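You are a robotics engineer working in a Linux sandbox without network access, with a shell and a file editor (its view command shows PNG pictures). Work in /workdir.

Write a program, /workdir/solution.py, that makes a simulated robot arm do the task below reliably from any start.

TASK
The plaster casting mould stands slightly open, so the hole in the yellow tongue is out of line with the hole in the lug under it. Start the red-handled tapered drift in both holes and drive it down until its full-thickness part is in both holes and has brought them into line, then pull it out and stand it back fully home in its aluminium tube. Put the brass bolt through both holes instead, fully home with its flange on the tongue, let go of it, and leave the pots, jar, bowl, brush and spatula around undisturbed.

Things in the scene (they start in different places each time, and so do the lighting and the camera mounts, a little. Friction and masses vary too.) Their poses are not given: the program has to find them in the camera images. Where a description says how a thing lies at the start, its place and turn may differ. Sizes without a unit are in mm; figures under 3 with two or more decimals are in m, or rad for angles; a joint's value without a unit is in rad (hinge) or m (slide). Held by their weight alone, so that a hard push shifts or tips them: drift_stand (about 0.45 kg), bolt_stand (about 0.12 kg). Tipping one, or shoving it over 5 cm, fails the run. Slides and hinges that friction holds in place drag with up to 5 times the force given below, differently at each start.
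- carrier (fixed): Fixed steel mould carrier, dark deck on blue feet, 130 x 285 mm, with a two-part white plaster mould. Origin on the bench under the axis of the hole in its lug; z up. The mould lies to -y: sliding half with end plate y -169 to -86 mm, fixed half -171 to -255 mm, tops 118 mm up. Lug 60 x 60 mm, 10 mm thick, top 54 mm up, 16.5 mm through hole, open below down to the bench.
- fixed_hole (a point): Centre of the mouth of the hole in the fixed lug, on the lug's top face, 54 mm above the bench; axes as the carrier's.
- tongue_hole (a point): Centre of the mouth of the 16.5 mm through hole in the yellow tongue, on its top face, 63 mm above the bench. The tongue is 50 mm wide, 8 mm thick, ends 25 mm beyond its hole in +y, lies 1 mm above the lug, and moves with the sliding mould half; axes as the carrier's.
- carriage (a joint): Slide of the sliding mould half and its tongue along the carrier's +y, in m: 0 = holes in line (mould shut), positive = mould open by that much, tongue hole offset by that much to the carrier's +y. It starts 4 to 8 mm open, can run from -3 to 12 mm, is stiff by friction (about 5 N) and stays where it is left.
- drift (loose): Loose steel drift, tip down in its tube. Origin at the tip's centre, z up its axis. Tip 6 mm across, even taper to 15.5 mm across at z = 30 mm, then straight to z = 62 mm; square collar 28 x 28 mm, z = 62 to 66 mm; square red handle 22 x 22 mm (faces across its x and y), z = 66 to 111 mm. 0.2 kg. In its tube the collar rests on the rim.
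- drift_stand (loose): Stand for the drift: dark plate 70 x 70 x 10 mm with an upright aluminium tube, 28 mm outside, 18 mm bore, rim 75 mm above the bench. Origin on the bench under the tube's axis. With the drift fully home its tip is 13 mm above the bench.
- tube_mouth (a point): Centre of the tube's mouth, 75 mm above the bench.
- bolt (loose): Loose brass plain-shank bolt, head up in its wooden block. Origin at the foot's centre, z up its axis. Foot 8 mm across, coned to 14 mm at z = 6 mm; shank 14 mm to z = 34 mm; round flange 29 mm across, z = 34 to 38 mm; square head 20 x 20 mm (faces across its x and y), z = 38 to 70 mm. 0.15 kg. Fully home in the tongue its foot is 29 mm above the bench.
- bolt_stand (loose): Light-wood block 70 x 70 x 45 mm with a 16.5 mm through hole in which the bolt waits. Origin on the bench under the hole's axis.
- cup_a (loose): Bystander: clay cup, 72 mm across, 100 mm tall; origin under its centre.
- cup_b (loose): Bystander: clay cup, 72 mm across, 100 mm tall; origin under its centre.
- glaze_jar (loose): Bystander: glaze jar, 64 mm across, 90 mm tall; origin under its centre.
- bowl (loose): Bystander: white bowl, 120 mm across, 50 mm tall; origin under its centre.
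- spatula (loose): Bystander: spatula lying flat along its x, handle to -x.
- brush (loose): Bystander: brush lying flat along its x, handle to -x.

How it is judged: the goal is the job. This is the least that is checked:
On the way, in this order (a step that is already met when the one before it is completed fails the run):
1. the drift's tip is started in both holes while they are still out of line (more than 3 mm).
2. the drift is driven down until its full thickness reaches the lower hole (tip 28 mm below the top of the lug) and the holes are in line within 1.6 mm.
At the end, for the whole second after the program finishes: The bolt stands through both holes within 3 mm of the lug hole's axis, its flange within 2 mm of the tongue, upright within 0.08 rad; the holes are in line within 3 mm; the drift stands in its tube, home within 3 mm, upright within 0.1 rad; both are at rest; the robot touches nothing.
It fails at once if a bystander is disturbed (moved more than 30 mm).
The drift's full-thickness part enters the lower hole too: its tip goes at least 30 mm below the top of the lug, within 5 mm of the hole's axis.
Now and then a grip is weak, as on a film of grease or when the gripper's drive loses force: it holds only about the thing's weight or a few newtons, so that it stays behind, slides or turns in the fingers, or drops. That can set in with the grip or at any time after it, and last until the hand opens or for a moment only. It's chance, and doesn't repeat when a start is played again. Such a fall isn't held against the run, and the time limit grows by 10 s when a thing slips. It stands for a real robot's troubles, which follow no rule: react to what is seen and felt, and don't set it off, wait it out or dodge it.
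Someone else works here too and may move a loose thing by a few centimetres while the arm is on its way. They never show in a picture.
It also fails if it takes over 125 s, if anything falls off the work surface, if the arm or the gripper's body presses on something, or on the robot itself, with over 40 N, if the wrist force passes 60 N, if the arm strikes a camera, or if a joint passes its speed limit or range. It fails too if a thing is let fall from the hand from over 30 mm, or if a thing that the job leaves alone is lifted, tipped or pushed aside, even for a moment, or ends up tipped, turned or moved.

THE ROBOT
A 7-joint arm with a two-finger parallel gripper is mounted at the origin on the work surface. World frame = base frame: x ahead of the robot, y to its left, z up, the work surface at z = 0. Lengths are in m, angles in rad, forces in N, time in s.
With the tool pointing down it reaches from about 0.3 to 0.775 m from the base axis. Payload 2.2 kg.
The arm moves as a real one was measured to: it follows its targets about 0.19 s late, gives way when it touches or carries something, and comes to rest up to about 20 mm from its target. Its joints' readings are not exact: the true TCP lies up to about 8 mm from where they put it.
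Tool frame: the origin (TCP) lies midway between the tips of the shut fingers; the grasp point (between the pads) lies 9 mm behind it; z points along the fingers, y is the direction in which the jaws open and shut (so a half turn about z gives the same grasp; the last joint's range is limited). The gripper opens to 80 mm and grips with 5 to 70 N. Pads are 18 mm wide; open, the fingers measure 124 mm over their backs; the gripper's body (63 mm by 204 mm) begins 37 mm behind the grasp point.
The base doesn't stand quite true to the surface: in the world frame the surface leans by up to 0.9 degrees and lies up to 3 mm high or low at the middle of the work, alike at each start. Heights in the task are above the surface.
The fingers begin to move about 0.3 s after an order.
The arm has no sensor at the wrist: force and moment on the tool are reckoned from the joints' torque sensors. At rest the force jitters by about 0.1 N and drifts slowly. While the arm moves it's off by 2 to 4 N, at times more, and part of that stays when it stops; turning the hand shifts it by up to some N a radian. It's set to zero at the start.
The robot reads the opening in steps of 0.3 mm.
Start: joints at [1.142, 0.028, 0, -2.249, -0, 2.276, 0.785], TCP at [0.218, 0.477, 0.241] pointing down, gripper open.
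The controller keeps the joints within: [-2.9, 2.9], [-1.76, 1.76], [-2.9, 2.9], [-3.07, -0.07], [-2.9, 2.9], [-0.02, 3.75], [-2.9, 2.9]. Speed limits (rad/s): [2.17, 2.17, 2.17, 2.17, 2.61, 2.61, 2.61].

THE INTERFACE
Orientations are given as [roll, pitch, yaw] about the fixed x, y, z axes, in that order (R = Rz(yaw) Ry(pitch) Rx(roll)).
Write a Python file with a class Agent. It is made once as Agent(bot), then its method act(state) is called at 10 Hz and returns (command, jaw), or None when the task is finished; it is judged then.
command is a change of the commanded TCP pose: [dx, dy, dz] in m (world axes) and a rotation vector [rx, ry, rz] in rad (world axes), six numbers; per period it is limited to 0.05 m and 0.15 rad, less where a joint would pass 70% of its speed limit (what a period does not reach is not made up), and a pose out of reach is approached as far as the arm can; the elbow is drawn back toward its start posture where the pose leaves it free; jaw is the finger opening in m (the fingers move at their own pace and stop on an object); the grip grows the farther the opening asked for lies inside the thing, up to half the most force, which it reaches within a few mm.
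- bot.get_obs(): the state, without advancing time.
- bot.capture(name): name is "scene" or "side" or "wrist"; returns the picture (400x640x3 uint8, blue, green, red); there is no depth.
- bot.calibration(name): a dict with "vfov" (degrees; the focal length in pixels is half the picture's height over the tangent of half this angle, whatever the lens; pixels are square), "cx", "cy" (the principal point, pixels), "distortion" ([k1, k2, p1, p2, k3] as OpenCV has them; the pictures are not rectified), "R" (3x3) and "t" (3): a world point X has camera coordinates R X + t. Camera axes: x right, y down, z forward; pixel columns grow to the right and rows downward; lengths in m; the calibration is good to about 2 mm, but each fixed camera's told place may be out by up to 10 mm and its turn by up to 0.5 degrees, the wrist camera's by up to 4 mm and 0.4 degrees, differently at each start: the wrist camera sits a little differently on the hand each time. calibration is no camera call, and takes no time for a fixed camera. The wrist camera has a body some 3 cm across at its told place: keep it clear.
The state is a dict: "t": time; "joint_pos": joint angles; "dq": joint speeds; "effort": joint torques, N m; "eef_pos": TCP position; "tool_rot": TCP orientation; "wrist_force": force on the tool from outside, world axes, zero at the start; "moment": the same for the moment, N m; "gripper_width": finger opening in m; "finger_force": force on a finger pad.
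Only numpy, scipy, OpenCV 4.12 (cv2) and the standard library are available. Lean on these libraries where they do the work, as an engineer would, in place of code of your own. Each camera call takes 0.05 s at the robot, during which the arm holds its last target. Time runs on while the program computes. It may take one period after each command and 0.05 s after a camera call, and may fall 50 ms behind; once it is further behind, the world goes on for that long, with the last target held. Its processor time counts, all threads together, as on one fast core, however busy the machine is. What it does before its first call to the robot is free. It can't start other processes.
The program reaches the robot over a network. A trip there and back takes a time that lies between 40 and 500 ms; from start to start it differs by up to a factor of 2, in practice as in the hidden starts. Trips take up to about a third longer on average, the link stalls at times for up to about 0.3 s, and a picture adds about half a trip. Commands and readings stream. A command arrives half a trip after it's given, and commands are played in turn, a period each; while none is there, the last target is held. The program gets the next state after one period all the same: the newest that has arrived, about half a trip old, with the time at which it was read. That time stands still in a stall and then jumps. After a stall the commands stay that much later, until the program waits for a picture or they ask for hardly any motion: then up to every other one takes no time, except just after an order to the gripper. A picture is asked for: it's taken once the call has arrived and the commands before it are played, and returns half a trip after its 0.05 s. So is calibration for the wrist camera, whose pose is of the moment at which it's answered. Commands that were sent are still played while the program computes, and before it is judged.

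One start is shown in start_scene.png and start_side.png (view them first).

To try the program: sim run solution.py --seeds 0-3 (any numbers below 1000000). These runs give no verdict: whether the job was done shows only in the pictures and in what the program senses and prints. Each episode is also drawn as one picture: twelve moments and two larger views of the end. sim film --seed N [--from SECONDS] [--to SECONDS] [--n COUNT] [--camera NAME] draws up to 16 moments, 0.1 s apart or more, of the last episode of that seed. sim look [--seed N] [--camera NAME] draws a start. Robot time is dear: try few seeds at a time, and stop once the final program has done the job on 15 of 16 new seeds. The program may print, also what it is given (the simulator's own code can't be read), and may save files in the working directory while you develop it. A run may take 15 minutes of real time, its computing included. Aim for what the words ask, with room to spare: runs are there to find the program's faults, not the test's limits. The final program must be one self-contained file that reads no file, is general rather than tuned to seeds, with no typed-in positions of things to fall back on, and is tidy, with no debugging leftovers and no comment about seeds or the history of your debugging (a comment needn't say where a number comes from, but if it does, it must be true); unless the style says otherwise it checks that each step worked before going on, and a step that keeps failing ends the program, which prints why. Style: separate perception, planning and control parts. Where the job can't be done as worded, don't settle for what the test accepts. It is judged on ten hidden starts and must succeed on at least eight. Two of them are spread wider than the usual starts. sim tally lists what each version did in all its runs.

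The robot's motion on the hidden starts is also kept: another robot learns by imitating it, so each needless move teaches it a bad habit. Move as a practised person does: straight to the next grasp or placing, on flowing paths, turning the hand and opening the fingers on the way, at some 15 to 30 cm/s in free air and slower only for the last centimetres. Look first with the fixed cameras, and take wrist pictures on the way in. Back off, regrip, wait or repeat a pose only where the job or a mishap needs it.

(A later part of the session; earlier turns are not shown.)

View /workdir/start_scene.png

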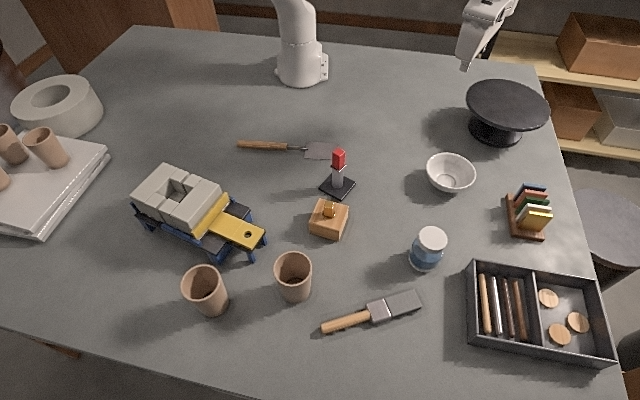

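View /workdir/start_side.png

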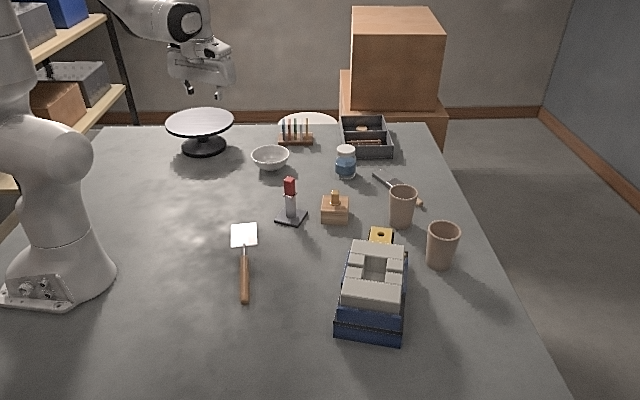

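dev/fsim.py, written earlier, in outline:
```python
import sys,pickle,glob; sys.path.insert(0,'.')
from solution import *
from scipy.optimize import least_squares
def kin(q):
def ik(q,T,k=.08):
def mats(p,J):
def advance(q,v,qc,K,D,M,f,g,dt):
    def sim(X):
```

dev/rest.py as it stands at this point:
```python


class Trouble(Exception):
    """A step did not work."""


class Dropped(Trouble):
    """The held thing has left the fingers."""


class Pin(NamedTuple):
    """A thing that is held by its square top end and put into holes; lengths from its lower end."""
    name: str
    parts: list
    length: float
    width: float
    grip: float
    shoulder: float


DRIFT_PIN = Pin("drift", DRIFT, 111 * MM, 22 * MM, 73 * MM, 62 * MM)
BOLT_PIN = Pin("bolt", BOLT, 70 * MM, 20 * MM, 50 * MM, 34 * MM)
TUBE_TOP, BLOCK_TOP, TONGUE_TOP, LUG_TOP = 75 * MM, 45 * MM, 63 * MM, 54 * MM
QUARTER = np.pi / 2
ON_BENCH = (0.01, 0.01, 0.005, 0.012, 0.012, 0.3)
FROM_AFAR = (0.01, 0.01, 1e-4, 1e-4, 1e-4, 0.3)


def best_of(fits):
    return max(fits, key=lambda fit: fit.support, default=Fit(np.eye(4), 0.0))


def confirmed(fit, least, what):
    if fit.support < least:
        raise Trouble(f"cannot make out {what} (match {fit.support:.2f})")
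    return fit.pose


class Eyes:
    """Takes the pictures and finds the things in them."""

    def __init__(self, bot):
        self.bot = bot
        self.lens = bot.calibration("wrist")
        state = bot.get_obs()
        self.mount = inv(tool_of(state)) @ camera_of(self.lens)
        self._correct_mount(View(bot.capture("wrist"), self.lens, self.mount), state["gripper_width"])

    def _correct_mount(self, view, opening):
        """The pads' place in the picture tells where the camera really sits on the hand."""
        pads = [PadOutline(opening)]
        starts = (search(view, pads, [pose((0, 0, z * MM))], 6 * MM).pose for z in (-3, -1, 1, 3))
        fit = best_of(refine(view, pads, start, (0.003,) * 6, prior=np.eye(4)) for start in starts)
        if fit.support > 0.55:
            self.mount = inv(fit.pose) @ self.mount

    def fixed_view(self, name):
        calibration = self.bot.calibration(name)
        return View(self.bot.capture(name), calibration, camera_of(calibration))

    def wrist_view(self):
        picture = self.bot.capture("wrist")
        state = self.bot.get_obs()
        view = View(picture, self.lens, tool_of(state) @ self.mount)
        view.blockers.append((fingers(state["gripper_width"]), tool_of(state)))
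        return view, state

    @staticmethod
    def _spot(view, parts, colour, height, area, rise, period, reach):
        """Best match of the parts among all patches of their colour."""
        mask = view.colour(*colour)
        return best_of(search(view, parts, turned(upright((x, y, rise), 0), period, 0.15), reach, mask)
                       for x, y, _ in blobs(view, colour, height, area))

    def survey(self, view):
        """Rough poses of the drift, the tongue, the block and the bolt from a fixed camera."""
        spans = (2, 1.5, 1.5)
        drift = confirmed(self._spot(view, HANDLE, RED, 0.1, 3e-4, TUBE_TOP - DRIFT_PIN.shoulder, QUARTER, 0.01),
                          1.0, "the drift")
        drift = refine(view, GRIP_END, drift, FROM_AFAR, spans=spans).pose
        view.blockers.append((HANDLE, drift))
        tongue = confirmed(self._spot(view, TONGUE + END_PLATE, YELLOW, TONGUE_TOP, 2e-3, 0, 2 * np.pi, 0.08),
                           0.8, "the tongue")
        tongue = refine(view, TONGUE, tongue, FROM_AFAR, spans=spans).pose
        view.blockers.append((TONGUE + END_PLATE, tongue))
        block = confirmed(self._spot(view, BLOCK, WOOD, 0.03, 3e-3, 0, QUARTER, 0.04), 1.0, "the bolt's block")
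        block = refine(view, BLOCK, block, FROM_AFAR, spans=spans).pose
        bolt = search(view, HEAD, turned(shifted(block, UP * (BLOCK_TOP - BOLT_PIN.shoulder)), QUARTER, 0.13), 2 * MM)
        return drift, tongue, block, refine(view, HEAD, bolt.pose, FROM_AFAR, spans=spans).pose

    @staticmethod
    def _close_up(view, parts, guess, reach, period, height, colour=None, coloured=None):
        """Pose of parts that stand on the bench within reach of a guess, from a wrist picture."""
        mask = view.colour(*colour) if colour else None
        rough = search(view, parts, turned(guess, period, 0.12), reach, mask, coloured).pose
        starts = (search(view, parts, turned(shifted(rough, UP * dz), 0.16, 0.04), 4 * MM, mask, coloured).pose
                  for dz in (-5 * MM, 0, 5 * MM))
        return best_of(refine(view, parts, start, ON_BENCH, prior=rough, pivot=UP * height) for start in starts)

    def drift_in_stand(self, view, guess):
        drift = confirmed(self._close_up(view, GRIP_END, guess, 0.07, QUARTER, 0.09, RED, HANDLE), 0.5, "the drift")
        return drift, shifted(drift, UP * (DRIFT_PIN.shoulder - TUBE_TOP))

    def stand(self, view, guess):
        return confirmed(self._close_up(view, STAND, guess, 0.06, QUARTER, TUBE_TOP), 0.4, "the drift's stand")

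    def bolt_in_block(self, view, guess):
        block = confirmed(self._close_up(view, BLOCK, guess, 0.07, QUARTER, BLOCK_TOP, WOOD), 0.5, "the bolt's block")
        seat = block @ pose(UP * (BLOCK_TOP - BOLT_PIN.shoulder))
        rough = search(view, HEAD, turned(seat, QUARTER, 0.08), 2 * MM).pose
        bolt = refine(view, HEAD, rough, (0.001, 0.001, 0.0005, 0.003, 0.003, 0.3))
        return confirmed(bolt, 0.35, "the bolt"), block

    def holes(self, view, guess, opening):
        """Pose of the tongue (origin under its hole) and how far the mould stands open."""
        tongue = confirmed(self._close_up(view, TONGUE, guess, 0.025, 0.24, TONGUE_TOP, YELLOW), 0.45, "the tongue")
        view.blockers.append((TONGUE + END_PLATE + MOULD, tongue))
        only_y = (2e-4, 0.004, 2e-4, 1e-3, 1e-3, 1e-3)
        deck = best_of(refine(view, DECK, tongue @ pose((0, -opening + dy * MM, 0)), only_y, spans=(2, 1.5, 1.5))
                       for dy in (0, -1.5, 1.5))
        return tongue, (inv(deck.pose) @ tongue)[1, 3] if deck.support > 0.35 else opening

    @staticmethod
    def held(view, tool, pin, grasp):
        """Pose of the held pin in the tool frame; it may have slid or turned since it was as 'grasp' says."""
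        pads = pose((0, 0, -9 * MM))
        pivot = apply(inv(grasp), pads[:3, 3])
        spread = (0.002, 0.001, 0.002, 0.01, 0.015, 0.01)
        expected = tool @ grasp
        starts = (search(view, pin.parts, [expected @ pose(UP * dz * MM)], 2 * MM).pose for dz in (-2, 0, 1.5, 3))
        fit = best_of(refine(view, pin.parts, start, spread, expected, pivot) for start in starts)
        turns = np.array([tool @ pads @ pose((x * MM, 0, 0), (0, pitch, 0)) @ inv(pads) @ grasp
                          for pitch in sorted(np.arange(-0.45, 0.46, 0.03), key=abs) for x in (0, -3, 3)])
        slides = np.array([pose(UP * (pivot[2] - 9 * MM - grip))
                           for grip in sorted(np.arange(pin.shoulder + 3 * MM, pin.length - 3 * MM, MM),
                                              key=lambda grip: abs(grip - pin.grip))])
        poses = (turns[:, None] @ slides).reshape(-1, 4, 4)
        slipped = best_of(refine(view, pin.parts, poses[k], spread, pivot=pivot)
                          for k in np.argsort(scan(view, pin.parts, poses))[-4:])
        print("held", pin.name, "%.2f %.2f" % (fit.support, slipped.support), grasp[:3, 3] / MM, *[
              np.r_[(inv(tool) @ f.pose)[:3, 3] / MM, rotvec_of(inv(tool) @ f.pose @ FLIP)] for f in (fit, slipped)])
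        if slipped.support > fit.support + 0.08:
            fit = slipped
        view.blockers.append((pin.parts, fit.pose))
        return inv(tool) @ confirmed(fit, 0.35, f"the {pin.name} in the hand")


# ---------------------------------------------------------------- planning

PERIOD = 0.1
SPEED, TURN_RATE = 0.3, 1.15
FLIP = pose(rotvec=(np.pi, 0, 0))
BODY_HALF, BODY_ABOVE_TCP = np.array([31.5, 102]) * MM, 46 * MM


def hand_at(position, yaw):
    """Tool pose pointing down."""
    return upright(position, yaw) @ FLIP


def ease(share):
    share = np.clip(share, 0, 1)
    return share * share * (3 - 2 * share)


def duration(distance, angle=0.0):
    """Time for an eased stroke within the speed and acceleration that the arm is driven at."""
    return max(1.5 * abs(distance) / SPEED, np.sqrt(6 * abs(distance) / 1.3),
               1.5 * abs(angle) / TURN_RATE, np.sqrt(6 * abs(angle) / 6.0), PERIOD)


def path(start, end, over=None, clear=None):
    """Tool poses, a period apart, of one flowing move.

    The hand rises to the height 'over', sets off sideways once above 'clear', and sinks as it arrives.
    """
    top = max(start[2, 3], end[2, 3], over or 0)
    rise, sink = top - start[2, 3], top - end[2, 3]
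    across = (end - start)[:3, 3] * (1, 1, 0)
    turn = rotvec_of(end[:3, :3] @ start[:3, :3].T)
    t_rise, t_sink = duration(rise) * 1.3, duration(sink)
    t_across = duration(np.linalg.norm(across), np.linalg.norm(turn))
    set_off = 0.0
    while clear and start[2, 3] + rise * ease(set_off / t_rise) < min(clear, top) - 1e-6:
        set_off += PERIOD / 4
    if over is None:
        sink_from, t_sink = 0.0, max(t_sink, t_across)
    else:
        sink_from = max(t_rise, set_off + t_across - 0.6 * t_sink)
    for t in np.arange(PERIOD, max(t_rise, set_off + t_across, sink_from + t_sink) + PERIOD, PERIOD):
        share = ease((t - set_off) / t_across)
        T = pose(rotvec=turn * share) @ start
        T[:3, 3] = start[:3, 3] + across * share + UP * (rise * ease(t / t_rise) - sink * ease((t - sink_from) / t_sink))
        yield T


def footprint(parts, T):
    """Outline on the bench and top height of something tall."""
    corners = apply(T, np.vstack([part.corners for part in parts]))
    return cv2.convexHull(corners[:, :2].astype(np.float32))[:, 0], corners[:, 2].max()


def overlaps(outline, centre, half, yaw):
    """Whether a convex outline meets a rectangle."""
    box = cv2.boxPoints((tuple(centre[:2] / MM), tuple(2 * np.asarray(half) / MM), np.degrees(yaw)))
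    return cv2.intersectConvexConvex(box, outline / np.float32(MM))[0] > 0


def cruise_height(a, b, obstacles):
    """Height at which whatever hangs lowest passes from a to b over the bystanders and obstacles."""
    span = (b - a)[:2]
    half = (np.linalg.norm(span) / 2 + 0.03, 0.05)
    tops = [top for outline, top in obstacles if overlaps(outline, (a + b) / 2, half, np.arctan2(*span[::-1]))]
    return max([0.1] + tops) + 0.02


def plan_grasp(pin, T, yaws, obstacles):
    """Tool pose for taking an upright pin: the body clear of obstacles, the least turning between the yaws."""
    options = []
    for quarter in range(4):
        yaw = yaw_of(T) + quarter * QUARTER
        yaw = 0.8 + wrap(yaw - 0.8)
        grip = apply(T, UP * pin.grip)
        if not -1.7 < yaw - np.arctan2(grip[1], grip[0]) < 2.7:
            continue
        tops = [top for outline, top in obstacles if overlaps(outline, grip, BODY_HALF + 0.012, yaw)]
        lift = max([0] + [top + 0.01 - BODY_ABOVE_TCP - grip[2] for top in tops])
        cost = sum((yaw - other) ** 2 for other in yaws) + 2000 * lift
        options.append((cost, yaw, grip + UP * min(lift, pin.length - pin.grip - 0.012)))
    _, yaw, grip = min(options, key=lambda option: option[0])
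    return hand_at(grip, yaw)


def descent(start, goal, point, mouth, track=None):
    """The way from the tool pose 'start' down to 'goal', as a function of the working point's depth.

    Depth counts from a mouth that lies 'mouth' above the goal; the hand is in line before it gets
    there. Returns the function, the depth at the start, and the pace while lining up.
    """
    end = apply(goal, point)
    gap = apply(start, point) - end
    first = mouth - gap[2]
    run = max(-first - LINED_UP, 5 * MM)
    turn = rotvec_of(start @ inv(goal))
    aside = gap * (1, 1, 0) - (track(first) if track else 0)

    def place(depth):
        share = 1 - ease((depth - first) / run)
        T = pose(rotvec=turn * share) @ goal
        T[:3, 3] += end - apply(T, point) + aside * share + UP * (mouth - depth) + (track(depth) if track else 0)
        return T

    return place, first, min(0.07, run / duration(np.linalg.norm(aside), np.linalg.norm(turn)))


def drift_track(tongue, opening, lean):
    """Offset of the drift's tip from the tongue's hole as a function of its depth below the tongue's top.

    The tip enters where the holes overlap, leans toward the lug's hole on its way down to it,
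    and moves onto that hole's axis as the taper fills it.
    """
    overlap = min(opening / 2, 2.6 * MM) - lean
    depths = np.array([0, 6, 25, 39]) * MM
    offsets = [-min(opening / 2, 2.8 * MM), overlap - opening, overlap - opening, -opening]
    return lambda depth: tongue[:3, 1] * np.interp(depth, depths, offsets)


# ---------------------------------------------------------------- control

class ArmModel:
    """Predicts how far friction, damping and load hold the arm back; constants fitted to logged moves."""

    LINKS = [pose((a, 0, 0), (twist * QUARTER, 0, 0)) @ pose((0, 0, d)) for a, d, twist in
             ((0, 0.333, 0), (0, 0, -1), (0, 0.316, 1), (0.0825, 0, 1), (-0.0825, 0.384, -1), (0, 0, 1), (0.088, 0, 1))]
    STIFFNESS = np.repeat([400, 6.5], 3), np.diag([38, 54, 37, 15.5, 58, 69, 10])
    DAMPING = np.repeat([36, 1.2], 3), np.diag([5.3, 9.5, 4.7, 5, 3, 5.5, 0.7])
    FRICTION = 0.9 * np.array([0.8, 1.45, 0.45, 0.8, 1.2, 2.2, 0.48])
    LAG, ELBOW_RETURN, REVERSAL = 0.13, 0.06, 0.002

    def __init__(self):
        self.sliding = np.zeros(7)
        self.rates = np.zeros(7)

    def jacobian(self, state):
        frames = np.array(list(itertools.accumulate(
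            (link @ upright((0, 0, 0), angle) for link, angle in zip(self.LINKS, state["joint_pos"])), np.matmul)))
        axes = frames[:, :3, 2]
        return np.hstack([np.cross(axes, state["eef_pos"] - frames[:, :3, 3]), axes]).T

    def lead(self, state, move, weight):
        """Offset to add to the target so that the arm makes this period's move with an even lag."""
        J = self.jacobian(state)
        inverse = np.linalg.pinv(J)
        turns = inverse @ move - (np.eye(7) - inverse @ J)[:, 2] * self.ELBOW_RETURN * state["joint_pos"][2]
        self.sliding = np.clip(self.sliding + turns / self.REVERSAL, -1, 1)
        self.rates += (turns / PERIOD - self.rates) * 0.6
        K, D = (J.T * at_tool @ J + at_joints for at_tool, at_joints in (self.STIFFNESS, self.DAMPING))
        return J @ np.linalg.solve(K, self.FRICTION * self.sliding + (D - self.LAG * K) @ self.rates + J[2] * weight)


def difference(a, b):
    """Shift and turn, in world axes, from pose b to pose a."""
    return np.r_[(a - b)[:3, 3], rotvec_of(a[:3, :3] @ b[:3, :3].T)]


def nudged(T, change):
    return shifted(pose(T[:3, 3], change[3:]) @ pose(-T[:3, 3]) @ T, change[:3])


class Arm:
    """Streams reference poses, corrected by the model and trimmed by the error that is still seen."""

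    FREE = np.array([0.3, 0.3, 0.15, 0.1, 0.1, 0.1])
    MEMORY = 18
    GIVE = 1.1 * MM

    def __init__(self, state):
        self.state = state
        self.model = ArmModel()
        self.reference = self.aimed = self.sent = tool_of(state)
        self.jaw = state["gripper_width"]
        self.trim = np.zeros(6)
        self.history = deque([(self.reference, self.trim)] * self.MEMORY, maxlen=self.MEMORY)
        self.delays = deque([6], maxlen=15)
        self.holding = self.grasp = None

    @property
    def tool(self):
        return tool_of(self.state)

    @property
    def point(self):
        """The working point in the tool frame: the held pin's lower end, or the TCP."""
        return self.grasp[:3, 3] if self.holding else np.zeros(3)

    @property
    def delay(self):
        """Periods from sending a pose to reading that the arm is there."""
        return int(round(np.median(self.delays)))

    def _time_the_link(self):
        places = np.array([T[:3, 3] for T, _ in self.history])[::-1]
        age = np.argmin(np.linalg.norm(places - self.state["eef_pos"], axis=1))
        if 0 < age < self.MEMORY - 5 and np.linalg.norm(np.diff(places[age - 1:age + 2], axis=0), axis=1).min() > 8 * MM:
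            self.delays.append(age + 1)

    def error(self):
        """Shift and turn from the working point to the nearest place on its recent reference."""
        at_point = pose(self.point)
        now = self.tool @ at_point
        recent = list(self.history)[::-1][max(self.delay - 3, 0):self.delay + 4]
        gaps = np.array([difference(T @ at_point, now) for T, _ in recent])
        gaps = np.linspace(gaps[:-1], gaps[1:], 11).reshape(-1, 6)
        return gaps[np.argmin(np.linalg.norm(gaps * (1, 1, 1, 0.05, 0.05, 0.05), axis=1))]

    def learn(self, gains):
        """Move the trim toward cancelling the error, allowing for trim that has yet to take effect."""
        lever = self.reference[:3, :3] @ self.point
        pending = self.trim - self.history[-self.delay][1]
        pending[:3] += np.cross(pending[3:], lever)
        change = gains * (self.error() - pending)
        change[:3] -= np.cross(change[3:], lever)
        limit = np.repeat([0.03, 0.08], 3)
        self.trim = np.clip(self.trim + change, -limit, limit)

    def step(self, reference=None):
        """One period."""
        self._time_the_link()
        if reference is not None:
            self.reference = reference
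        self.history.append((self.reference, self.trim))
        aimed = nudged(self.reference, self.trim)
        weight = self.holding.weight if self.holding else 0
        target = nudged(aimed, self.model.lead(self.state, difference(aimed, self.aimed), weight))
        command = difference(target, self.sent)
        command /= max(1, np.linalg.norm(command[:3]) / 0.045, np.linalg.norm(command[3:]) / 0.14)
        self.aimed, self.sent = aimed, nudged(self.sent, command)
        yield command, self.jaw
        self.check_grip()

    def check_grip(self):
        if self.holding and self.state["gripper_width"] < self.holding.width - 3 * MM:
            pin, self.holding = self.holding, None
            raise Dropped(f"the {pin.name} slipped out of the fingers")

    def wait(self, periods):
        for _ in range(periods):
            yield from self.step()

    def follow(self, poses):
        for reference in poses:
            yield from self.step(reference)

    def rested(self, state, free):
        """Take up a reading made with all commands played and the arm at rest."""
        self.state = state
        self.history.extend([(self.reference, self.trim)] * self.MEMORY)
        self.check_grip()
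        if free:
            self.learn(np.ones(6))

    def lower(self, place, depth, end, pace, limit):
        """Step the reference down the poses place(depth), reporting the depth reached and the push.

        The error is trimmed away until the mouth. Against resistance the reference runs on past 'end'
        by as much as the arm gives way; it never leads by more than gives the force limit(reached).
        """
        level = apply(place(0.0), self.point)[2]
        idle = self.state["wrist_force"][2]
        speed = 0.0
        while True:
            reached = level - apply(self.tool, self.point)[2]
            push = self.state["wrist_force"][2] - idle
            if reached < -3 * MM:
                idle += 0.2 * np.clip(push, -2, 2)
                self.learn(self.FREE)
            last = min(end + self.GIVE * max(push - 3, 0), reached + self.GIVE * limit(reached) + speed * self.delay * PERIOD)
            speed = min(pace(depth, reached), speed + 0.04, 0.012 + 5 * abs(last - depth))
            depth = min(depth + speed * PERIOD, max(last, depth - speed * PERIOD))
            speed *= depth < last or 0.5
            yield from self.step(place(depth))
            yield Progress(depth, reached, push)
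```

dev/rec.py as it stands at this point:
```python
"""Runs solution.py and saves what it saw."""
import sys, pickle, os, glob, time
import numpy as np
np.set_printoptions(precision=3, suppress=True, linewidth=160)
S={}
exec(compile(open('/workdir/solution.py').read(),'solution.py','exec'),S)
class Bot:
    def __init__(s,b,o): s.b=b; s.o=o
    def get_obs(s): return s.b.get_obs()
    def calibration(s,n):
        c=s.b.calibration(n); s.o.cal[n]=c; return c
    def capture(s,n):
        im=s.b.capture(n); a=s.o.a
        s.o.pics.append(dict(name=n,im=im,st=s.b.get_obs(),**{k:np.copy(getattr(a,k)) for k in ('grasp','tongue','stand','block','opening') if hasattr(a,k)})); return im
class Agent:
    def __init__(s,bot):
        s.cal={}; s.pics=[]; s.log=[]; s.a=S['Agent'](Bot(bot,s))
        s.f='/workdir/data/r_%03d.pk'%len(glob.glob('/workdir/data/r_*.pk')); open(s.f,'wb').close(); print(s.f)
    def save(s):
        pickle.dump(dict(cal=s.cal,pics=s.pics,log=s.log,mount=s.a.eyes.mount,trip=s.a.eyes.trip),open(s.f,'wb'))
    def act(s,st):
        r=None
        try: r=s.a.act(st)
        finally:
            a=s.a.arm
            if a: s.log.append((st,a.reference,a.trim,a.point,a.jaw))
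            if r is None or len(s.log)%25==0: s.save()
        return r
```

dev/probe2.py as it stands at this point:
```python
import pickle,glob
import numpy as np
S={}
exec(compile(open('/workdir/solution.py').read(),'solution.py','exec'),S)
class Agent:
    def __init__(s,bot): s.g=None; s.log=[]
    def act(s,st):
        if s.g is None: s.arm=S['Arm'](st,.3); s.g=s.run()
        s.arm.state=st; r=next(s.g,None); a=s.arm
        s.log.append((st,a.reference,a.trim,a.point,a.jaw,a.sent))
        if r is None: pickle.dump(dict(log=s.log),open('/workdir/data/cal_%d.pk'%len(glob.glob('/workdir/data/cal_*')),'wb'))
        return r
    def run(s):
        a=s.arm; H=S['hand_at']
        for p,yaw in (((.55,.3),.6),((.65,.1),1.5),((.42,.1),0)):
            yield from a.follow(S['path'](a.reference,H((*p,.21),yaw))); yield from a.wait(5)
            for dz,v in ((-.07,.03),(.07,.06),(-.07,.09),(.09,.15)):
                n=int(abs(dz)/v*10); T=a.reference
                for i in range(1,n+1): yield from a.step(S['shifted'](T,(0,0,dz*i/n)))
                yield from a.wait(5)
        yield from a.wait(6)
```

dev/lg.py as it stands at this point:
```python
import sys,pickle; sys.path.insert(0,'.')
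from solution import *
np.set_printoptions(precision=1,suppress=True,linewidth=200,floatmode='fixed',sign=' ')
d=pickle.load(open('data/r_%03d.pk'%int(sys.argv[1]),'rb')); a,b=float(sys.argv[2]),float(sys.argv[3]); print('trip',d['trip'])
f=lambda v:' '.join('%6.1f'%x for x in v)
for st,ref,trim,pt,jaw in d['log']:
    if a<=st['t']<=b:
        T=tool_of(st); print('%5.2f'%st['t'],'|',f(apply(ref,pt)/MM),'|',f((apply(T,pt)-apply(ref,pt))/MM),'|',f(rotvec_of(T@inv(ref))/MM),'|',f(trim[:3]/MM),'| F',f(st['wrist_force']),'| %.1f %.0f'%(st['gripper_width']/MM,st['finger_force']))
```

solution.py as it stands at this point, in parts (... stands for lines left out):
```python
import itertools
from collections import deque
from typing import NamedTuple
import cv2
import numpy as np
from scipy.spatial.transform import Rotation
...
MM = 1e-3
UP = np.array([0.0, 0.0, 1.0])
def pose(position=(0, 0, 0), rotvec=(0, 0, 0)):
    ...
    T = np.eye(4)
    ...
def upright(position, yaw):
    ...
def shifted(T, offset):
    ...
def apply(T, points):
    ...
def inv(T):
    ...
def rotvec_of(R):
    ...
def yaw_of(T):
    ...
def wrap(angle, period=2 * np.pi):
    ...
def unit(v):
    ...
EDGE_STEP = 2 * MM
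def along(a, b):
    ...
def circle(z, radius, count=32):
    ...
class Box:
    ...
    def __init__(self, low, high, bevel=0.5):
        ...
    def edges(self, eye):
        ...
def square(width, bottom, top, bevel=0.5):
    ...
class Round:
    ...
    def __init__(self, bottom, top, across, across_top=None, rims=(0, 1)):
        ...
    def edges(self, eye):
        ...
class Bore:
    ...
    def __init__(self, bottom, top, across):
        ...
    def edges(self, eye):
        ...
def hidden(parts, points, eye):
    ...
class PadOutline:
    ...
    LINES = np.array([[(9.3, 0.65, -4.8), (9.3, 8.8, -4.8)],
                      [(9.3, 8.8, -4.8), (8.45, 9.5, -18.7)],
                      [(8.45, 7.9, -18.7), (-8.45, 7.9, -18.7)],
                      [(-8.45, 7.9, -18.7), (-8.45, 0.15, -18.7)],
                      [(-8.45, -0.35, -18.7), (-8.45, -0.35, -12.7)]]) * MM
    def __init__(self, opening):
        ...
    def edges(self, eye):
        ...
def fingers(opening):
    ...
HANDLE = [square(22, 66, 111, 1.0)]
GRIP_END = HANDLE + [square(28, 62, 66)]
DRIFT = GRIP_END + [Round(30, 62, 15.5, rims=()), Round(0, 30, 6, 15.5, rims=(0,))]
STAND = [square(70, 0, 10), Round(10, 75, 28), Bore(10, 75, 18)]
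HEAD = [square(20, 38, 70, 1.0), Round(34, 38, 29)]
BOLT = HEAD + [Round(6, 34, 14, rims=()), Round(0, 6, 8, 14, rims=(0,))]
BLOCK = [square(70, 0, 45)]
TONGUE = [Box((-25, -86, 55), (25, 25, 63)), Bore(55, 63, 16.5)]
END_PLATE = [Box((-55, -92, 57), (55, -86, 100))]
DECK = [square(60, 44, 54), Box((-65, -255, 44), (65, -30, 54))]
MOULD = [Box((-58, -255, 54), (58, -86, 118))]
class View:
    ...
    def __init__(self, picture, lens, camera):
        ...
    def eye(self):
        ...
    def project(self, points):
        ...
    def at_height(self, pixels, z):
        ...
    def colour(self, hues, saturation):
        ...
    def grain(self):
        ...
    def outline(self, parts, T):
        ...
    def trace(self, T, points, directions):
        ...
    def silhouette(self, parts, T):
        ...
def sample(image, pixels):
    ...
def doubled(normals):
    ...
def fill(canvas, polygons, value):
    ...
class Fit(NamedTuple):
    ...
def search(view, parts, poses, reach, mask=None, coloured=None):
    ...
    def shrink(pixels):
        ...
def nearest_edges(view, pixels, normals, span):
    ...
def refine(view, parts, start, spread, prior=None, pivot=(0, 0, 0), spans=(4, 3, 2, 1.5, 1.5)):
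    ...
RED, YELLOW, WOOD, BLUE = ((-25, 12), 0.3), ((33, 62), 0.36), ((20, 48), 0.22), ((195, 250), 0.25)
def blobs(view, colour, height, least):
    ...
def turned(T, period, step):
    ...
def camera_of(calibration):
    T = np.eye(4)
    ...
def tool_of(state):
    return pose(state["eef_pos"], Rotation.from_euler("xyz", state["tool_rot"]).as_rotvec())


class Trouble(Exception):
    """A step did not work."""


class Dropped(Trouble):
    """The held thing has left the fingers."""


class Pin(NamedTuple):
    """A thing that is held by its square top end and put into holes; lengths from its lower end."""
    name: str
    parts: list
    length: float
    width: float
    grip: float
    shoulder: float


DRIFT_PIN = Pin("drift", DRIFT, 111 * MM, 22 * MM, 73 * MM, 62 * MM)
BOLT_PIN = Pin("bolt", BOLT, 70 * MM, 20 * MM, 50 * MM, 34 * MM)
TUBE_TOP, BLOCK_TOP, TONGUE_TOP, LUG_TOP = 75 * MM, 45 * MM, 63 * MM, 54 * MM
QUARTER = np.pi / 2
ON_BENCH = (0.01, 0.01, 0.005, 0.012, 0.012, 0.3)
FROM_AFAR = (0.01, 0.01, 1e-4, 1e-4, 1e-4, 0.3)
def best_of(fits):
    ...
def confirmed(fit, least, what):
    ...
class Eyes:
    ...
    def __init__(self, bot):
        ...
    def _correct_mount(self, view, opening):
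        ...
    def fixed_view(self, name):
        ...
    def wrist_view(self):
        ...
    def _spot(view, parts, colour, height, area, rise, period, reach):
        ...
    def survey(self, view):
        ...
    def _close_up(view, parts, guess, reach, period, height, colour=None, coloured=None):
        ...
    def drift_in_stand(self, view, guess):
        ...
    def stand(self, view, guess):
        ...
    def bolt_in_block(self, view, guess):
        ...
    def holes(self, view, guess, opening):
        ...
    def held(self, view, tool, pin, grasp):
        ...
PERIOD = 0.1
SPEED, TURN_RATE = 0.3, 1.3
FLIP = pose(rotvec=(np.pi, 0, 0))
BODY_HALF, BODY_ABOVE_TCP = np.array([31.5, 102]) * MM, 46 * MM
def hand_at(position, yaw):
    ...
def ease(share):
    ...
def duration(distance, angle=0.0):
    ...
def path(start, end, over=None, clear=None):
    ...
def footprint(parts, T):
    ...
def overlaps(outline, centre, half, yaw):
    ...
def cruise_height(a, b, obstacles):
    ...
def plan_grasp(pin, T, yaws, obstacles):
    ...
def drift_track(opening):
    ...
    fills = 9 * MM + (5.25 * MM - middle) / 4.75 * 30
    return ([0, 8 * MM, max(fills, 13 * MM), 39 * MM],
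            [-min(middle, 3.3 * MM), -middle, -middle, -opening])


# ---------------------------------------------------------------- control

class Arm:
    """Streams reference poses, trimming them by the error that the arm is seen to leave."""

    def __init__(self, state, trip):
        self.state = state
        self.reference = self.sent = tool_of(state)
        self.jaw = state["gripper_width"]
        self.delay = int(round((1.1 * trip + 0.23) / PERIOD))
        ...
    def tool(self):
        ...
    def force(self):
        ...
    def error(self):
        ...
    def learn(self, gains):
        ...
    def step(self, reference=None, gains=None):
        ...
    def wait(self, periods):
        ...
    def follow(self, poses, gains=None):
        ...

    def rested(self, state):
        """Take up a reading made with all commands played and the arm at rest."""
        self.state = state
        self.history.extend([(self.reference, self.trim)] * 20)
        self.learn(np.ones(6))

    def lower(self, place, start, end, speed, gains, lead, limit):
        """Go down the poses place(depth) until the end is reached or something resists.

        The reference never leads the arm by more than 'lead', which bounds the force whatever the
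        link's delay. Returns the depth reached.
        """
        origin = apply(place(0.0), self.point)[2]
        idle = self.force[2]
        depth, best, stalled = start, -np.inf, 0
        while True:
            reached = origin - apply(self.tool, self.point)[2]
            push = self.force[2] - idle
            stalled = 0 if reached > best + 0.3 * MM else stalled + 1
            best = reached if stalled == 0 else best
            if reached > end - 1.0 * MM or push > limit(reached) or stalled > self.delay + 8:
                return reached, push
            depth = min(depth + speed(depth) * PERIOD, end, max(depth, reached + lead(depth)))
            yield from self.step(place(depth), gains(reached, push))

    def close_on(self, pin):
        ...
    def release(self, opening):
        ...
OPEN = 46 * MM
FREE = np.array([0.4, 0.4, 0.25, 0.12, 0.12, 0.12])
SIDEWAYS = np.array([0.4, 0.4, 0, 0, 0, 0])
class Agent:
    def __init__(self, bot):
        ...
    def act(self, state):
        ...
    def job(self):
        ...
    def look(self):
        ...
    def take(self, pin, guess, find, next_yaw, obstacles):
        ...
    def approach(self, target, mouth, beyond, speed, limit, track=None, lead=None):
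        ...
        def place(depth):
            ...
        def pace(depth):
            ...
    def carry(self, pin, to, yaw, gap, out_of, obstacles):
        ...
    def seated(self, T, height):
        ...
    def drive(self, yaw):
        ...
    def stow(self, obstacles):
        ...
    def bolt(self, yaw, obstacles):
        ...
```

```bash
cd /workdir; python3 - <<'E'
s=open('dev/rest.py').read()
s=s.replace("    GIVE = 1.1 * MM\n","    GIVE = 1.8 * MM\n")
s=s.replace('''    shoulder: float
''','''    shoulder: float
    weight: float
''').replace("62 * MM)\nBOLT_PIN","62 * MM, 2.0)\nBOLT_PIN").replace("34 * MM)\nTUBE","34 * MM, 1.5)\nTUBE")
s=s.replace("SPEED, TURN_RATE = 0.3, 1.15\n","SPEED, TURN_RATE = 0.3, 1.15\nLINED_UP = 14 * MM\n")
s=s.replace('''class Arm:
''','''class Progress(NamedTuple):
    """State of a descent: depth asked for and reached, force against it, time since it last advanced."""
    depth: float
    reached: float
    push: float
    stalled: float


class Arm:
''')
s=s[:s.index("    def lower(")]+'''    def lower(self, place, depth, end, pace, limit, done):
        """Move the reference down the poses place(depth) until done(progress).

        Errors are trimmed away as far as the mouth. Against resistance the reference slows down and
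        runs on past 'end' by as much as the arm gives way, up to the force limit(reached).
        """
        level = apply(place(0.0), self.point)[2]
        idle = self.state["wrist_force"][2]
        speed, deepest, since = 0.0, -np.inf, self.state["t"]
        while True:
            reached = level - apply(self.tool, self.point)[2]
            push = self.state["wrist_force"][2] - idle
            if reached > deepest + 0.4 * MM:
                deepest, since = reached, self.state["t"]
            progress = Progress(depth, reached, push, self.state["t"] - since)
            if done(progress):
                return progress
            if push > limit(reached) or progress.stalled > 3.5:
                self.reference = place(reached)
                raise Trouble(f"blocked {reached / MM:.0f} mm in, with {push:.0f} N")
            if reached < -5 * MM:
                idle += 0.3 * np.clip(push, -2, 2)
                self.learn(self.FREE)
            last = end + self.GIVE * max(push - 3, 0)
            speed = min(pace(progress) * np.clip(1.1 - push / limit(reached), 0.25, 1),
                        speed + 0.04, 0.012 + 5 * abs(last - depth))
            depth = min(depth + speed * PERIOD, last)
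            yield from self.step(place(depth))

    def close_on(self, pin):
        self.jaw = pin.width - 8 * MM
        for _ in range(self.delay + 10):
            yield from self.step()
            if self.state["finger_force"] > 20:
                break
        width = self.state["gripper_width"]
        print("  closed", width / MM, self.state["finger_force"], self.error() / MM)
        if abs(width - pin.width) > 2.5 * MM:
            raise Trouble(f"the fingers closed to {width / MM:.1f} mm on the {pin.name}")

    def release(self, opening):
        self.holding, self.jaw = None, opening
        yield from self.wait(3)


# ---------------------------------------------------------------- the job

OPEN = 46 * MM


class Agent:
    def __init__(self, bot):
        self.bot = bot
        self.arm = None
        self.steps = self.job()

    def act(self, state):
        if self.arm:
            self.arm.state = state
        try:
            return next(self.steps, None)
        except Trouble as trouble:
            print(f"Stopped: {trouble}", state["t"])
            return None

    def job(self):
        self.eyes = Eyes(self.bot)
        drift, self.tongue, self.block, bolt = self.eyes.survey(self.eyes.fixed_view("scene"))
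        self.arm = arm = Arm(self.bot.get_obs())
        self.opening = 6 * MM
        mould = footprint(MOULD, self.tongue)
        yaw = yaw_of(self.tongue)
        try:
            drift, self.stand = yield from self.take(DRIFT_PIN, drift, lambda v: self.eyes.drift_in_stand(v, drift), yaw, [mould])
            yield from self.drive(yaw)
            drift = yield from self.stow([mould])
            obstacles = [mould, footprint(GRIP_END, drift)]
            yield from self.take(BOLT_PIN, bolt, lambda v: self.eyes.bolt_in_block(v, self.block), yaw + QUARTER, obstacles)
            yield from self.bolt(yaw + QUARTER, obstacles)
            yield from arm.follow(path(arm.reference, shifted(arm.reference, UP * 0.06)))
            yield from self.look()
        except Dropped:
            yield from arm.follow(path(arm.reference, shifted(arm.reference, UP * 0.08)))
            yield from self.look()
            self.eyes.fixed_view("scene"), self.eyes.fixed_view("side")
            raise

    def look(self, free=True):
        yield from self.arm.wait(3 if free else 0)
        view, state = self.eyes.wrist_view()
        self.arm.rested(state, free)
        return view

    def take(self, pin, guess, find, next_yaw, obstacles):
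        arm = self.arm
        yaws = (yaw_of(arm.reference), next_yaw)
        arm.jaw = OPEN
        above = pin.length - pin.grip
        hover = shifted(plan_grasp(pin, guess, yaws, obstacles), UP * (above + 0.033))
        if arm.reference[2, 3] > 0.2:
            yield from arm.follow(path(arm.reference, hover))
        else:
            yield from arm.follow(path(arm.reference, hover, 0.145, 0.132))
        place, holder = find((yield from self.look()))
        target = plan_grasp(pin, place, (yaw_of(hover), yaw_of(hover), next_yaw), obstacles)
        print("take", pin.name, place[:3, 3] / MM, yaw_of(place), guess[:3, 3] / MM, yaw_of(guess), arm.delay)
        way, first, lining = descent(arm.reference, target, arm.point, above)
        yield from arm.lower(way, first, above, lambda p: lining if p.depth < -LINED_UP else 0.07,
                             lambda reached: 12, lambda p: p.depth >= above)
        yield from arm.close_on(pin)
        height = (arm.tool[2, 3] - place[2, 3])
        offset = (inv(arm.tool) @ place @ pose(UP * height))[0, 3]
        arm.holding, arm.grasp = pin, pose((offset, 0, height)) @ FLIP
        return place, holder

    def carry(self, pin, to, yaw, gap, out_of, obstacles):
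        arm = self.arm
        hover = hand_at(to + UP * gap, yaw) @ pose(-arm.point)
        hang = arm.point[2]
        over = cruise_height(arm.reference[:3, 3], to, obstacles) + hang
        yield from arm.follow(path(arm.reference, hover, over, out_of + hang + 0.03))
        view = yield from self.look()
        arm.grasp = self.eyes.held(view, arm.tool, pin, arm.grasp)
        return view

    def seated(self, T, height):
        """Tool pose with the held pin's lower end at a height on the axis of T."""
        yaw = yaw_of(self.arm.reference @ self.arm.grasp)
        return T @ upright(UP * height, yaw - yaw_of(T)) @ inv(self.arm.grasp)

    def drive(self, yaw):
        arm = self.arm
        view = yield from self.carry(DRIFT_PIN, apply(self.tongue, (0, -0.003, TONGUE_TOP)), yaw, 0.04, TUBE_TOP, [])
        self.tongue, self.opening = self.eyes.holes(view, self.tongue, self.opening)
        print("holes", self.tongue[:3, 3] / MM, rotvec_of(self.tongue), self.opening / MM)
        end = 51 * MM
        way, first, lining = descent(arm.reference, self.seated(self.tongue, TONGUE_TOP - end), arm.point, end,
                                     drift_track(self.tongue, self.opening, 0))
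        p = yield from arm.lower(way, first, end, lambda p: lining if p.depth < -LINED_UP else 0.022 if p.reached < 5 * MM else 0.035,
                                 lambda reached: 12 if reached < 5 * MM else 42, lambda p: p.reached > end - 6 * MM)
        print("driven", p, arm.state["t"])
        yield from arm.step(way(end))
        view = yield from self.look(False)
        arm.grasp = self.eyes.held(view, arm.tool, DRIFT_PIN, arm.grasp)
        self.tongue, self.opening = self.eyes.holes(view, self.tongue @ pose((0, -self.opening + MM, 0)), MM)
        print("holes", self.tongue[:3, 3] / MM, rotvec_of(self.tongue), self.opening / MM, "tip", (inv(self.tongue) @ arm.tool @ arm.grasp)[:3, 3] / MM)

    def seat(self, pin, holder, top):
        arm = self.arm
        home = pin.shoulder
        way, first, lining = descent(arm.reference, self.seated(holder, top - home), arm.point, home)
        p = yield from arm.lower(way, first, home + 4 * MM, lambda p: lining if p.depth < -LINED_UP else 0.028 if p.reached < 3 * MM else 0.06,
                                 lambda reached: 15, lambda p: p.reached > home + 2 * MM or p.reached > home - 5 * MM and p.stalled > 0.15)
        print("seated", p, arm.state["t"])
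        place = arm.tool @ arm.grasp
        yield from arm.step(way(p.reached))
        yield from arm.release(OPEN)
        return place

    def stow(self, obstacles):
        arm = self.arm
        view = yield from self.carry(DRIFT_PIN, apply(self.stand, UP * TUBE_TOP), yaw_of(arm.reference), 0.04, TONGUE_TOP, [])
        stand = self.eyes.stand(view, self.stand)
        print("stand", stand[:3, 3] / MM, self.stand[:3, 3] / MM, rotvec_of(stand))
        return (yield from self.seat(DRIFT_PIN, stand, TUBE_TOP))

    def bolt(self, yaw, obstacles):
        view = yield from self.carry(BOLT_PIN, apply(self.tongue, UP * TONGUE_TOP), yaw, 0.03, BLOCK_TOP, obstacles[1:])
        self.tongue, self.opening = self.eyes.holes(view, self.tongue, self.opening)
        print("holes", self.tongue[:3, 3] / MM, rotvec_of(self.tongue), self.opening / MM)
        yield from self.seat(BOLT_PIN, self.tongue @ pose((0, -self.opening / 2, 0)), TONGUE_TOP)
'''
open('dev/rest.py','w').write(s)
s=open('dev/rec.py').read()
s=s.replace("**{k:np.copy(getattr(a,k)) for k in ('grasp','tongue','stand','block','opening') if hasattr(a,k)}","grasp=a.arm and a.arm.grasp,**{k:np.copy(getattr(a,k)) for k in ('tongue','stand','block','opening') if hasattr(a,k)}").replace(",trip=s.a.eyes.trip","").replace("a.point,a.jaw)","a.point,a.jaw,a.sent)")
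open('dev/rec.py','w').write(s)
E
sed -i "s/; print('trip',d\['trip'\])//; s/for st,ref,trim,pt,jaw in/for st,ref,trim,pt,jaw,*_ in/" dev/lg.py
cat dev/perc.py dev/rest.py > solution.py
cat > dev/off.py <<'E'
from fsim import *
import solution
x=np.load('data/fit_full.npy'); P=np.exp(x[None,:33])
class Plant:
    def __init__(s,d):
        s.qc=Q0.copy(); s.T=kin(Q0)[0]; s.q=Q0[None].copy(); s.v=s.q*0; s.t=0; s.states=[]; s.d=d; s.load=0
        for _ in range(15): s.tick(np.zeros(6))
    def tick(s,c):
        s.T=nudged(s.T,c); n=ik(s.qc,s.T); J=kin(s.q[0])[1]; K,D,M=mats(P,J)
        for i in range(5): s.q,s.v=advance(s.q,s.v,(s.qc+(n-s.qc)*(i+1)/5)[None],K,D,M,P[:,18:25],x[33:40]+(x[40]-s.load)*J[2],.02)
        s.qc=n; s.t+=.1; T=kin(s.q[0])[0]
        s.states.append(dict(t=s.t,joint_pos=s.q[0],eef_pos=T[:3,3],tool_rot=Rotation.from_matrix(T[:3,:3]).as_euler('xyz'),wrist_force=np.zeros(3),gripper_width=.022))
    def run(s,arm,g,f=None):
        for c,_ in g:
            s.tick(c); arm.state=s.states[-1-s.d]
            if f: f(tool_of(s.states[-1]))
    def look(s,arm):
        s.run(arm,arm.wait(3))
        for _ in range(2): s.tick(np.zeros(6))
        arm.rested(s.states[-1],True); s.pic=s.states[-1]
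        for _ in range(s.d+2): s.tick(np.zeros(6))
        arm.state=s.states[-1-s.d]
def trial(seed,d):
    r=np.random.default_rng(seed); pl=Plant(d); arm=Arm(pl.states[-1])
    a=np.array([r.uniform(.4,.62),r.uniform(.15,.38),.086]); b=np.array([r.uniform(.43,.65),r.uniform(-.06,.15),.063]); y0,y1=r.uniform(0,1.2),r.uniform(-.5,.5)
    pl.run(arm,arm.follow(path(arm.reference,hand_at(a+UP*.071+np.r_[r.normal(0,.005,2),0],y0)))); pl.look(arm)
    way,f,l=descent(arm.reference,hand_at(a,y0),arm.point,.038)
    pl.run(arm,arm.lower(way,f,.038,lambda p:l if p.depth<-LINED_UP else .07,lambda r:12,lambda p:p.depth>=.038)); pl.run(arm,arm.wait(9))
    eg=difference(tool_of(pl.states[-1]),hand_at(a,y0))/MM
    arm.holding,arm.grasp=DRIFT_PIN,pose((0,0,.073))@FLIP; pl.load=2; t0=apply(tool_of(pl.states[-1]),arm.point); tr=[]
    pl.run(arm,arm.follow(path(arm.reference,hand_at(b+UP*.113+np.r_[r.normal(0,.005,2),0],y1),.193,.178)),lambda T:tr.append(apply(T,arm.point)-t0)); pl.look(arm)
    tr=np.array(tr); lift=np.linalg.norm(tr[tr[:,2]<.05,:2],axis=1).max()/MM
    way,f,l=descent(arm.reference,hand_at(b+UP*(.073-.051),y1),arm.point,.051); tr=[]
    pl.run(arm,arm.lower(way,f,.051,lambda p:l if p.depth<-LINED_UP else .022,lambda r:12,lambda p:p.reached>.045),lambda T:tr.append(apply(T,arm.point)-b)); tr=np.array(tr)/MM
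    at=lambda z:tr[np.argmin(abs(tr[:,2]-z)),:2]
    return np.r_[eg,lift,at(0),at(-9),at(-30),arm.delay]
if __name__=='__main__':
  np.set_printoptions(precision=1)
  for d in (2,4,7):
    R=np.array([trial(s,d) for s in range(10)]); print(d,'rms',np.sqrt((R**2).mean(0)),'\n  max',abs(R).max(0))
E
python3 dev/off.py
```

```text
2 rms [2.2 1.1 0.9 2.  1.7 2.8 0.8 1.  0.5 0.8 0.5 0.8 0.5 4. ] 
  max [3.1 1.6 1.6 4.  2.6 5.5 1.3 1.9 0.9 1.9 0.8 1.3 0.8 4. ]
4 rms [1.5 0.6 1.4 2.9 3.9 4.9 0.8 1.1 0.5 0.8 0.5 0.8 0.5 6. ] 
  max [ 2.6  1.   3.5  5.2  8.3 14.6  1.4  2.3  0.7  2.   0.8  1.2  0.9  6. ]
7 rms [ 3.2  2.2  2.5  7.  13.6  6.1  0.8  1.1  0.7  1.1  0.6  0.8  0.6  9. ] 
  max [ 4.9  3.2  6.6 13.3 24.3 14.7  1.1  2.7  1.6  2.1  1.   1.3  1.2  9. ]
```

```bash
cd /workdir; cat > dev/off2.py <<'E'
from off import *
np.set_printoptions(precision=1,floatmode='fixed',sign=' ')
for seed,d in ((0,4),(1,7)):
    r=np.random.default_rng(seed); pl=Plant(d); arm=Arm(pl.states[-1])
    a=np.array([r.uniform(.4,.62),r.uniform(.15,.38),.086]); y0=.6
    f=lambda T:print(difference(T,arm.reference)/MM,arm.trim/MM,arm.model.sliding,arm.delay)
    P_=list(path(arm.reference,hand_at(a+UP*.071+np.r_[r.normal(0,.005,2),0],y0)))
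    pl.run(arm,arm.follow(P_[:-3]));pl.run(arm,arm.follow(P_[-3:]),f); pl.look(arm); print('look');f(tool_of(pl.pic));f(tool_of(pl.states[-1]))
    way,fi,l=descent(arm.reference,hand_at(a,y0),arm.point,.038)
    pl.run(arm,arm.lower(way,fi,.038,lambda p:l if p.depth<-LINED_UP else .07,lambda r:12,lambda p:p.depth>=.038),f); pl.run(arm,arm.wait(6),f)
E
python3 dev/off2.py
```

```text
[-12.8  10.8   1.6   0.6  -4.8  22.5] [ 0.0  0.0  0.0  0.0  0.0  0.0] [-1.0  1.0 -1.0  1.0  1.0  1.0 -1.0] 6
[-6.9  7.0 -0.3 -2.2 -8.0 15.2] [ 0.0  0.0  0.0  0.0  0.0  0.0] [-1.0  1.0 -0.2  1.0  1.0  1.0 -1.0] 6
[ -0.8   2.6  -2.4  -3.9 -10.0   7.6] [ 0.0  0.0  0.0  0.0  0.0  0.0] [-1.0  1.0  1.0  1.0  0.9  1.0 -1.0] 6
look
[  4.0   1.8  -4.1  -0.9 -10.9   3.9] [-4.0 -1.8  4.1  0.9 10.9 -3.9] [-1.0  0.2  1.0  0.9 -1.0  1.0  1.0] 6
[  4.6   1.7  -4.8  -0.4 -10.2   7.0] [-4.0 -1.8  4.1  0.9 10.9 -3.9] [-1.0  0.2  1.0  0.9 -1.0  1.0  1.0] 6
[ 4.6  1.7 -0.7  1.0 -8.7  5.3] [-4.0 -1.8  4.2  0.9 10.9 -4.1] [-1.0 -1.0  1.0 -1.0 -0.8 -1.0  1.0] 6
[ 4.7  1.3  5.4  2.3 -4.8  2.9] [-4.1 -1.8  4.2  0.8 10.8 -4.3] [-1.0  1.0  1.0 -1.0 -0.4  1.0  1.0] 6
[ 3.2  0.5  9.3  2.6  1.1  0.8] [-4.2 -1.7  4.3  0.8 10.8 -4.5] [-1.0  1.0  1.0 -1.0  0.0  1.0  1.0] 6
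[ 0.5 -0.3 11.5  3.2  5.3 -0.5] [-4.3 -1.7  4.3  0.8 10.7 -4.8] [-1.0  1.0  1.0 -1.0  0.8  1.0  0.7] 6
[-1.2 -0.7 12.4  4.3  6.6 -0.9] [-4.5 -1.7  3.8  0.8 10.7 -5.0] [-1.0  1.0  1.0 -1.0  1.0  1.0  0.3] 6
[-2.1 -0.7 12.3  5.2  6.6 -1.2] [-4.5 -1.7  3.3  0.6 10.5 -5.0] [-1.0  1.0  1.0 -1.0  1.0  1.0 -0.1] 6
[-2.4 -0.8 11.6  5.4  6.7 -1.4] [-5.3 -2.1  3.6  0.4 11.0 -5.2] [-1.0  1.0  1.0 -1.0  1.0  1.0 -0.3] 6
[-2.7 -1.0 10.9  5.2  7.3 -1.7] [-5.4 -2.0  3.8  0.2 10.9 -5.2] [-1.0  1.0  1.0 -1.0  1.0  1.0 -0.7] 6
[-2.9 -1.2 10.4  4.9  7.9 -1.9] [-5.0 -1.8  3.8 -0.1 10.3 -5.1] [-1.0  1.0  1.0 -1.0  1.0  1.0 -1.0] 6
[-3.2 -1.4 10.0  4.6  8.3 -1.9] [-4.4 -1.6  3.9 -0.4  9.7 -5.0] [-1.0  1.0  1.0 -0.6  1.0  1.0 -1.0] 6
[-3.4 -1.5  6.9  3.9  8.6 -1.7] [-3.8 -1.4  3.9 -0.8  9.1 -4.8] [-1.0  1.0  1.0  0.2  0.6  1.0 -0.7] 6
[-3.5 -1.7  3.0  2.6  8.9 -1.4] [-3.8 -1.4  3.9 -0.8  9.1 -4.8] [-1.0  1.0  1.0  0.1 -0.2  1.0 -0.2] 6
[-3.4 -1.8  0.4  1.5  9.0 -1.1] [-3.8 -1.4  3.9 -0.8  9.1 -4.8] [-1.0  0.9  1.0  0.1 -1.0  1.0  0.5] 6
[-3.2 -1.8 -0.3  1.1  8.2 -1.0] [-3.8 -1.4  3.9 -0.8  9.1 -4.8] [-1.0  0.9  1.0  0.1 -1.0  1.0  1.0] 6
[-2.8 -1.7 -0.1  1.3  6.8 -1.2] [-3.8 -1.4  3.9 -0.8  9.1 -4.8] [-1.0  0.8  1.0  0.1 -1.0  1.0  1.0] 6
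[-2.5 -1.5  0.0  1.4  5.5 -1.3] [-3.8 -1.4  3.9 -0.8  9.1 -4.8] [-1.0  0.7  1.0  0.1 -1.0  1.0  1.0] 6
[-2.3 -1.4  0.1  1.4  4.5 -1.2] [-3.8 -1.4  3.9 -0.8  9.1 -4.8] [-1.0  0.7  1.0  0.1 -1.0  1.0  1.0] 6
[-2.1 -1.2  0.2  1.3  3.7 -1.0] [-3.8 -1.4  3.9 -0.8  9.1 -4.8] [-1.0  0.6  1.0  0.0 -1.0  1.0  1.0] 6
[-22.5   5.9   4.8   5.0   1.2  42.3] [ 0.0  0.0  0.0  0.0  0.0  0.0] [-1.0  1.0 -1.0  1.0  1.0  1.0 -1.0] 9
[-14.1   4.9   1.9   4.3  -4.1  35.0] [ 0.0  0.0  0.0  0.0  0.0  0.0] [-1.0  1.0 -1.0  1.0  1.0  1.0 -1.0] 9
[-4.5  2.6 -1.7  3.0 -8.3 24.5] [ 0.0  0.0  0.0  0.0  0.0  0.0] [-1.0  1.0 -0.5  1.0  1.0  1.0 -1.0] 9
look
[  4.1   3.4  -4.8   4.2 -12.7  18.9] [ -4.1  -3.4   4.8  -4.2  12.7 -18.9] [-1.0  0.8  1.0  1.0 -0.9  1.0  0.4] 9
[  4.8   3.8  -5.4   3.8 -12.8  22.3] [ -4.1  -3.4   4.8  -4.2  12.7 -18.9] [-1.0  0.8  1.0  1.0 -0.9  1.0  0.4] 9
[  4.7   2.7  -1.2   4.4 -10.9  14.2] [ -4.1  -3.5   4.9  -4.1  12.7 -19.0] [-1.0 -1.0  1.0 -1.0 -0.5 -1.0  1.0] 9
[ 4.5 -1.0  5.6  4.5 -7.8 -0.3] [ -4.2  -3.5   4.9  -4.1  12.7 -19.3] [-1.0  1.0  1.0  0.4 -0.6  1.0  1.0] 9
[ 3.9 -2.6 10.7  4.0 -4.8 -7.8] [ -4.3  -3.5   4.9  -4.0  12.8 -19.5] [-1.0  1.0  1.0  1.0 -0.7  1.0  1.0] 9
[  2.0  -1.6  13.6   2.0   0.2 -11.1] [ -4.4  -3.5   5.0  -4.0  12.8 -19.7] [-1.0  1.0  1.0 -0.1 -0.6  1.0  1.0] 9
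[  0.1  -1.0  14.2  -0.0   4.6 -12.7] [ -4.4  -3.5   5.0  -3.9  12.8 -20.0] [-1.0  1.0  1.0 -1.0 -0.5  1.0  1.0] 9
[ -1.4  -1.2  13.4  -1.1   6.6 -13.9] [ -4.5  -3.6   5.0  -3.9  12.8 -20.2] [-1.0  1.0  1.0 -1.0 -0.4  1.0  1.0] 9
[ -2.0  -1.6  12.5  -1.7   7.4 -15.3] [ -4.6  -3.6   5.1  -3.9  12.8 -20.4] [-1.0  1.0  1.0 -1.0 -0.4  1.0  1.0] 9
[ -2.2  -2.0  11.8  -2.0   7.6 -16.7] [ -4.7  -3.4   4.5  -3.9  12.8 -20.6] [-1.0  1.0  1.0 -1.0 -0.2  1.0  1.0] 9
[ -2.3  -2.1  11.3  -1.9   7.5 -17.7] [ -4.7  -3.0   3.8  -3.9  12.6 -19.9] [-1.0  1.0  1.0 -1.0 -0.1  1.0  1.0] 9
[ -2.6  -2.2  10.6  -1.9   7.6 -18.3] [ -5.7  -3.7   4.0  -4.4  13.4 -19.8] [-1.0  1.0  1.0 -1.0 -0.2  1.0  1.0] 9
[ -3.1  -2.4   7.2  -2.7   7.9 -18.1] [ -6.1  -4.1   4.1  -4.8  13.8 -19.0] [-1.0  1.0  1.0 -1.0 -0.9  1.0  0.8] 9
[ -3.5  -2.7   3.2  -4.4   8.3 -17.3] [ -6.0  -4.1   4.2  -4.9  13.7 -17.9] [-1.0  1.0  1.0 -1.0 -1.0  1.0  0.9] 9
[ -3.8  -2.9   0.5  -5.6   8.5 -16.7] [ -6.0  -4.1   4.2  -4.9  13.7 -17.9] [-1.0  0.9  1.0 -1.0 -1.0  1.0  1.0] 9
[ -3.7  -3.0  -0.2  -5.5   7.9 -16.4] [ -6.0  -4.1   4.2  -4.9  13.7 -17.9] [-1.0  0.9  1.0 -1.0 -1.0  1.0  1.0] 9
[ -3.6  -2.9  -0.2  -5.0   6.9 -16.1] [ -6.0  -4.1   4.2  -4.9  13.7 -17.9] [-1.0  0.8  1.0 -1.0 -1.0  1.0  1.0] 9
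[ -3.4  -2.8  -0.2  -4.5   6.2 -16.0] [ -6.0  -4.1   4.2  -4.9  13.7 -17.9] [-1.0  0.7  1.0 -1.0 -1.0  1.0  1.0] 9
[ -3.3  -2.7  -0.2  -4.0   5.7 -15.8] [ -6.0  -4.1   4.2  -4.9  13.7 -17.9] [-1.0  0.7  1.0 -1.0 -1.0  1.0  1.0] 9
[ -3.3  -2.6  -0.3  -3.5   5.4 -15.7] [ -6.0  -4.1   4.2  -4.9  13.7 -17.9] [-1.0  0.6  1.0 -1.0 -1.0  1.0  1.0] 9
```

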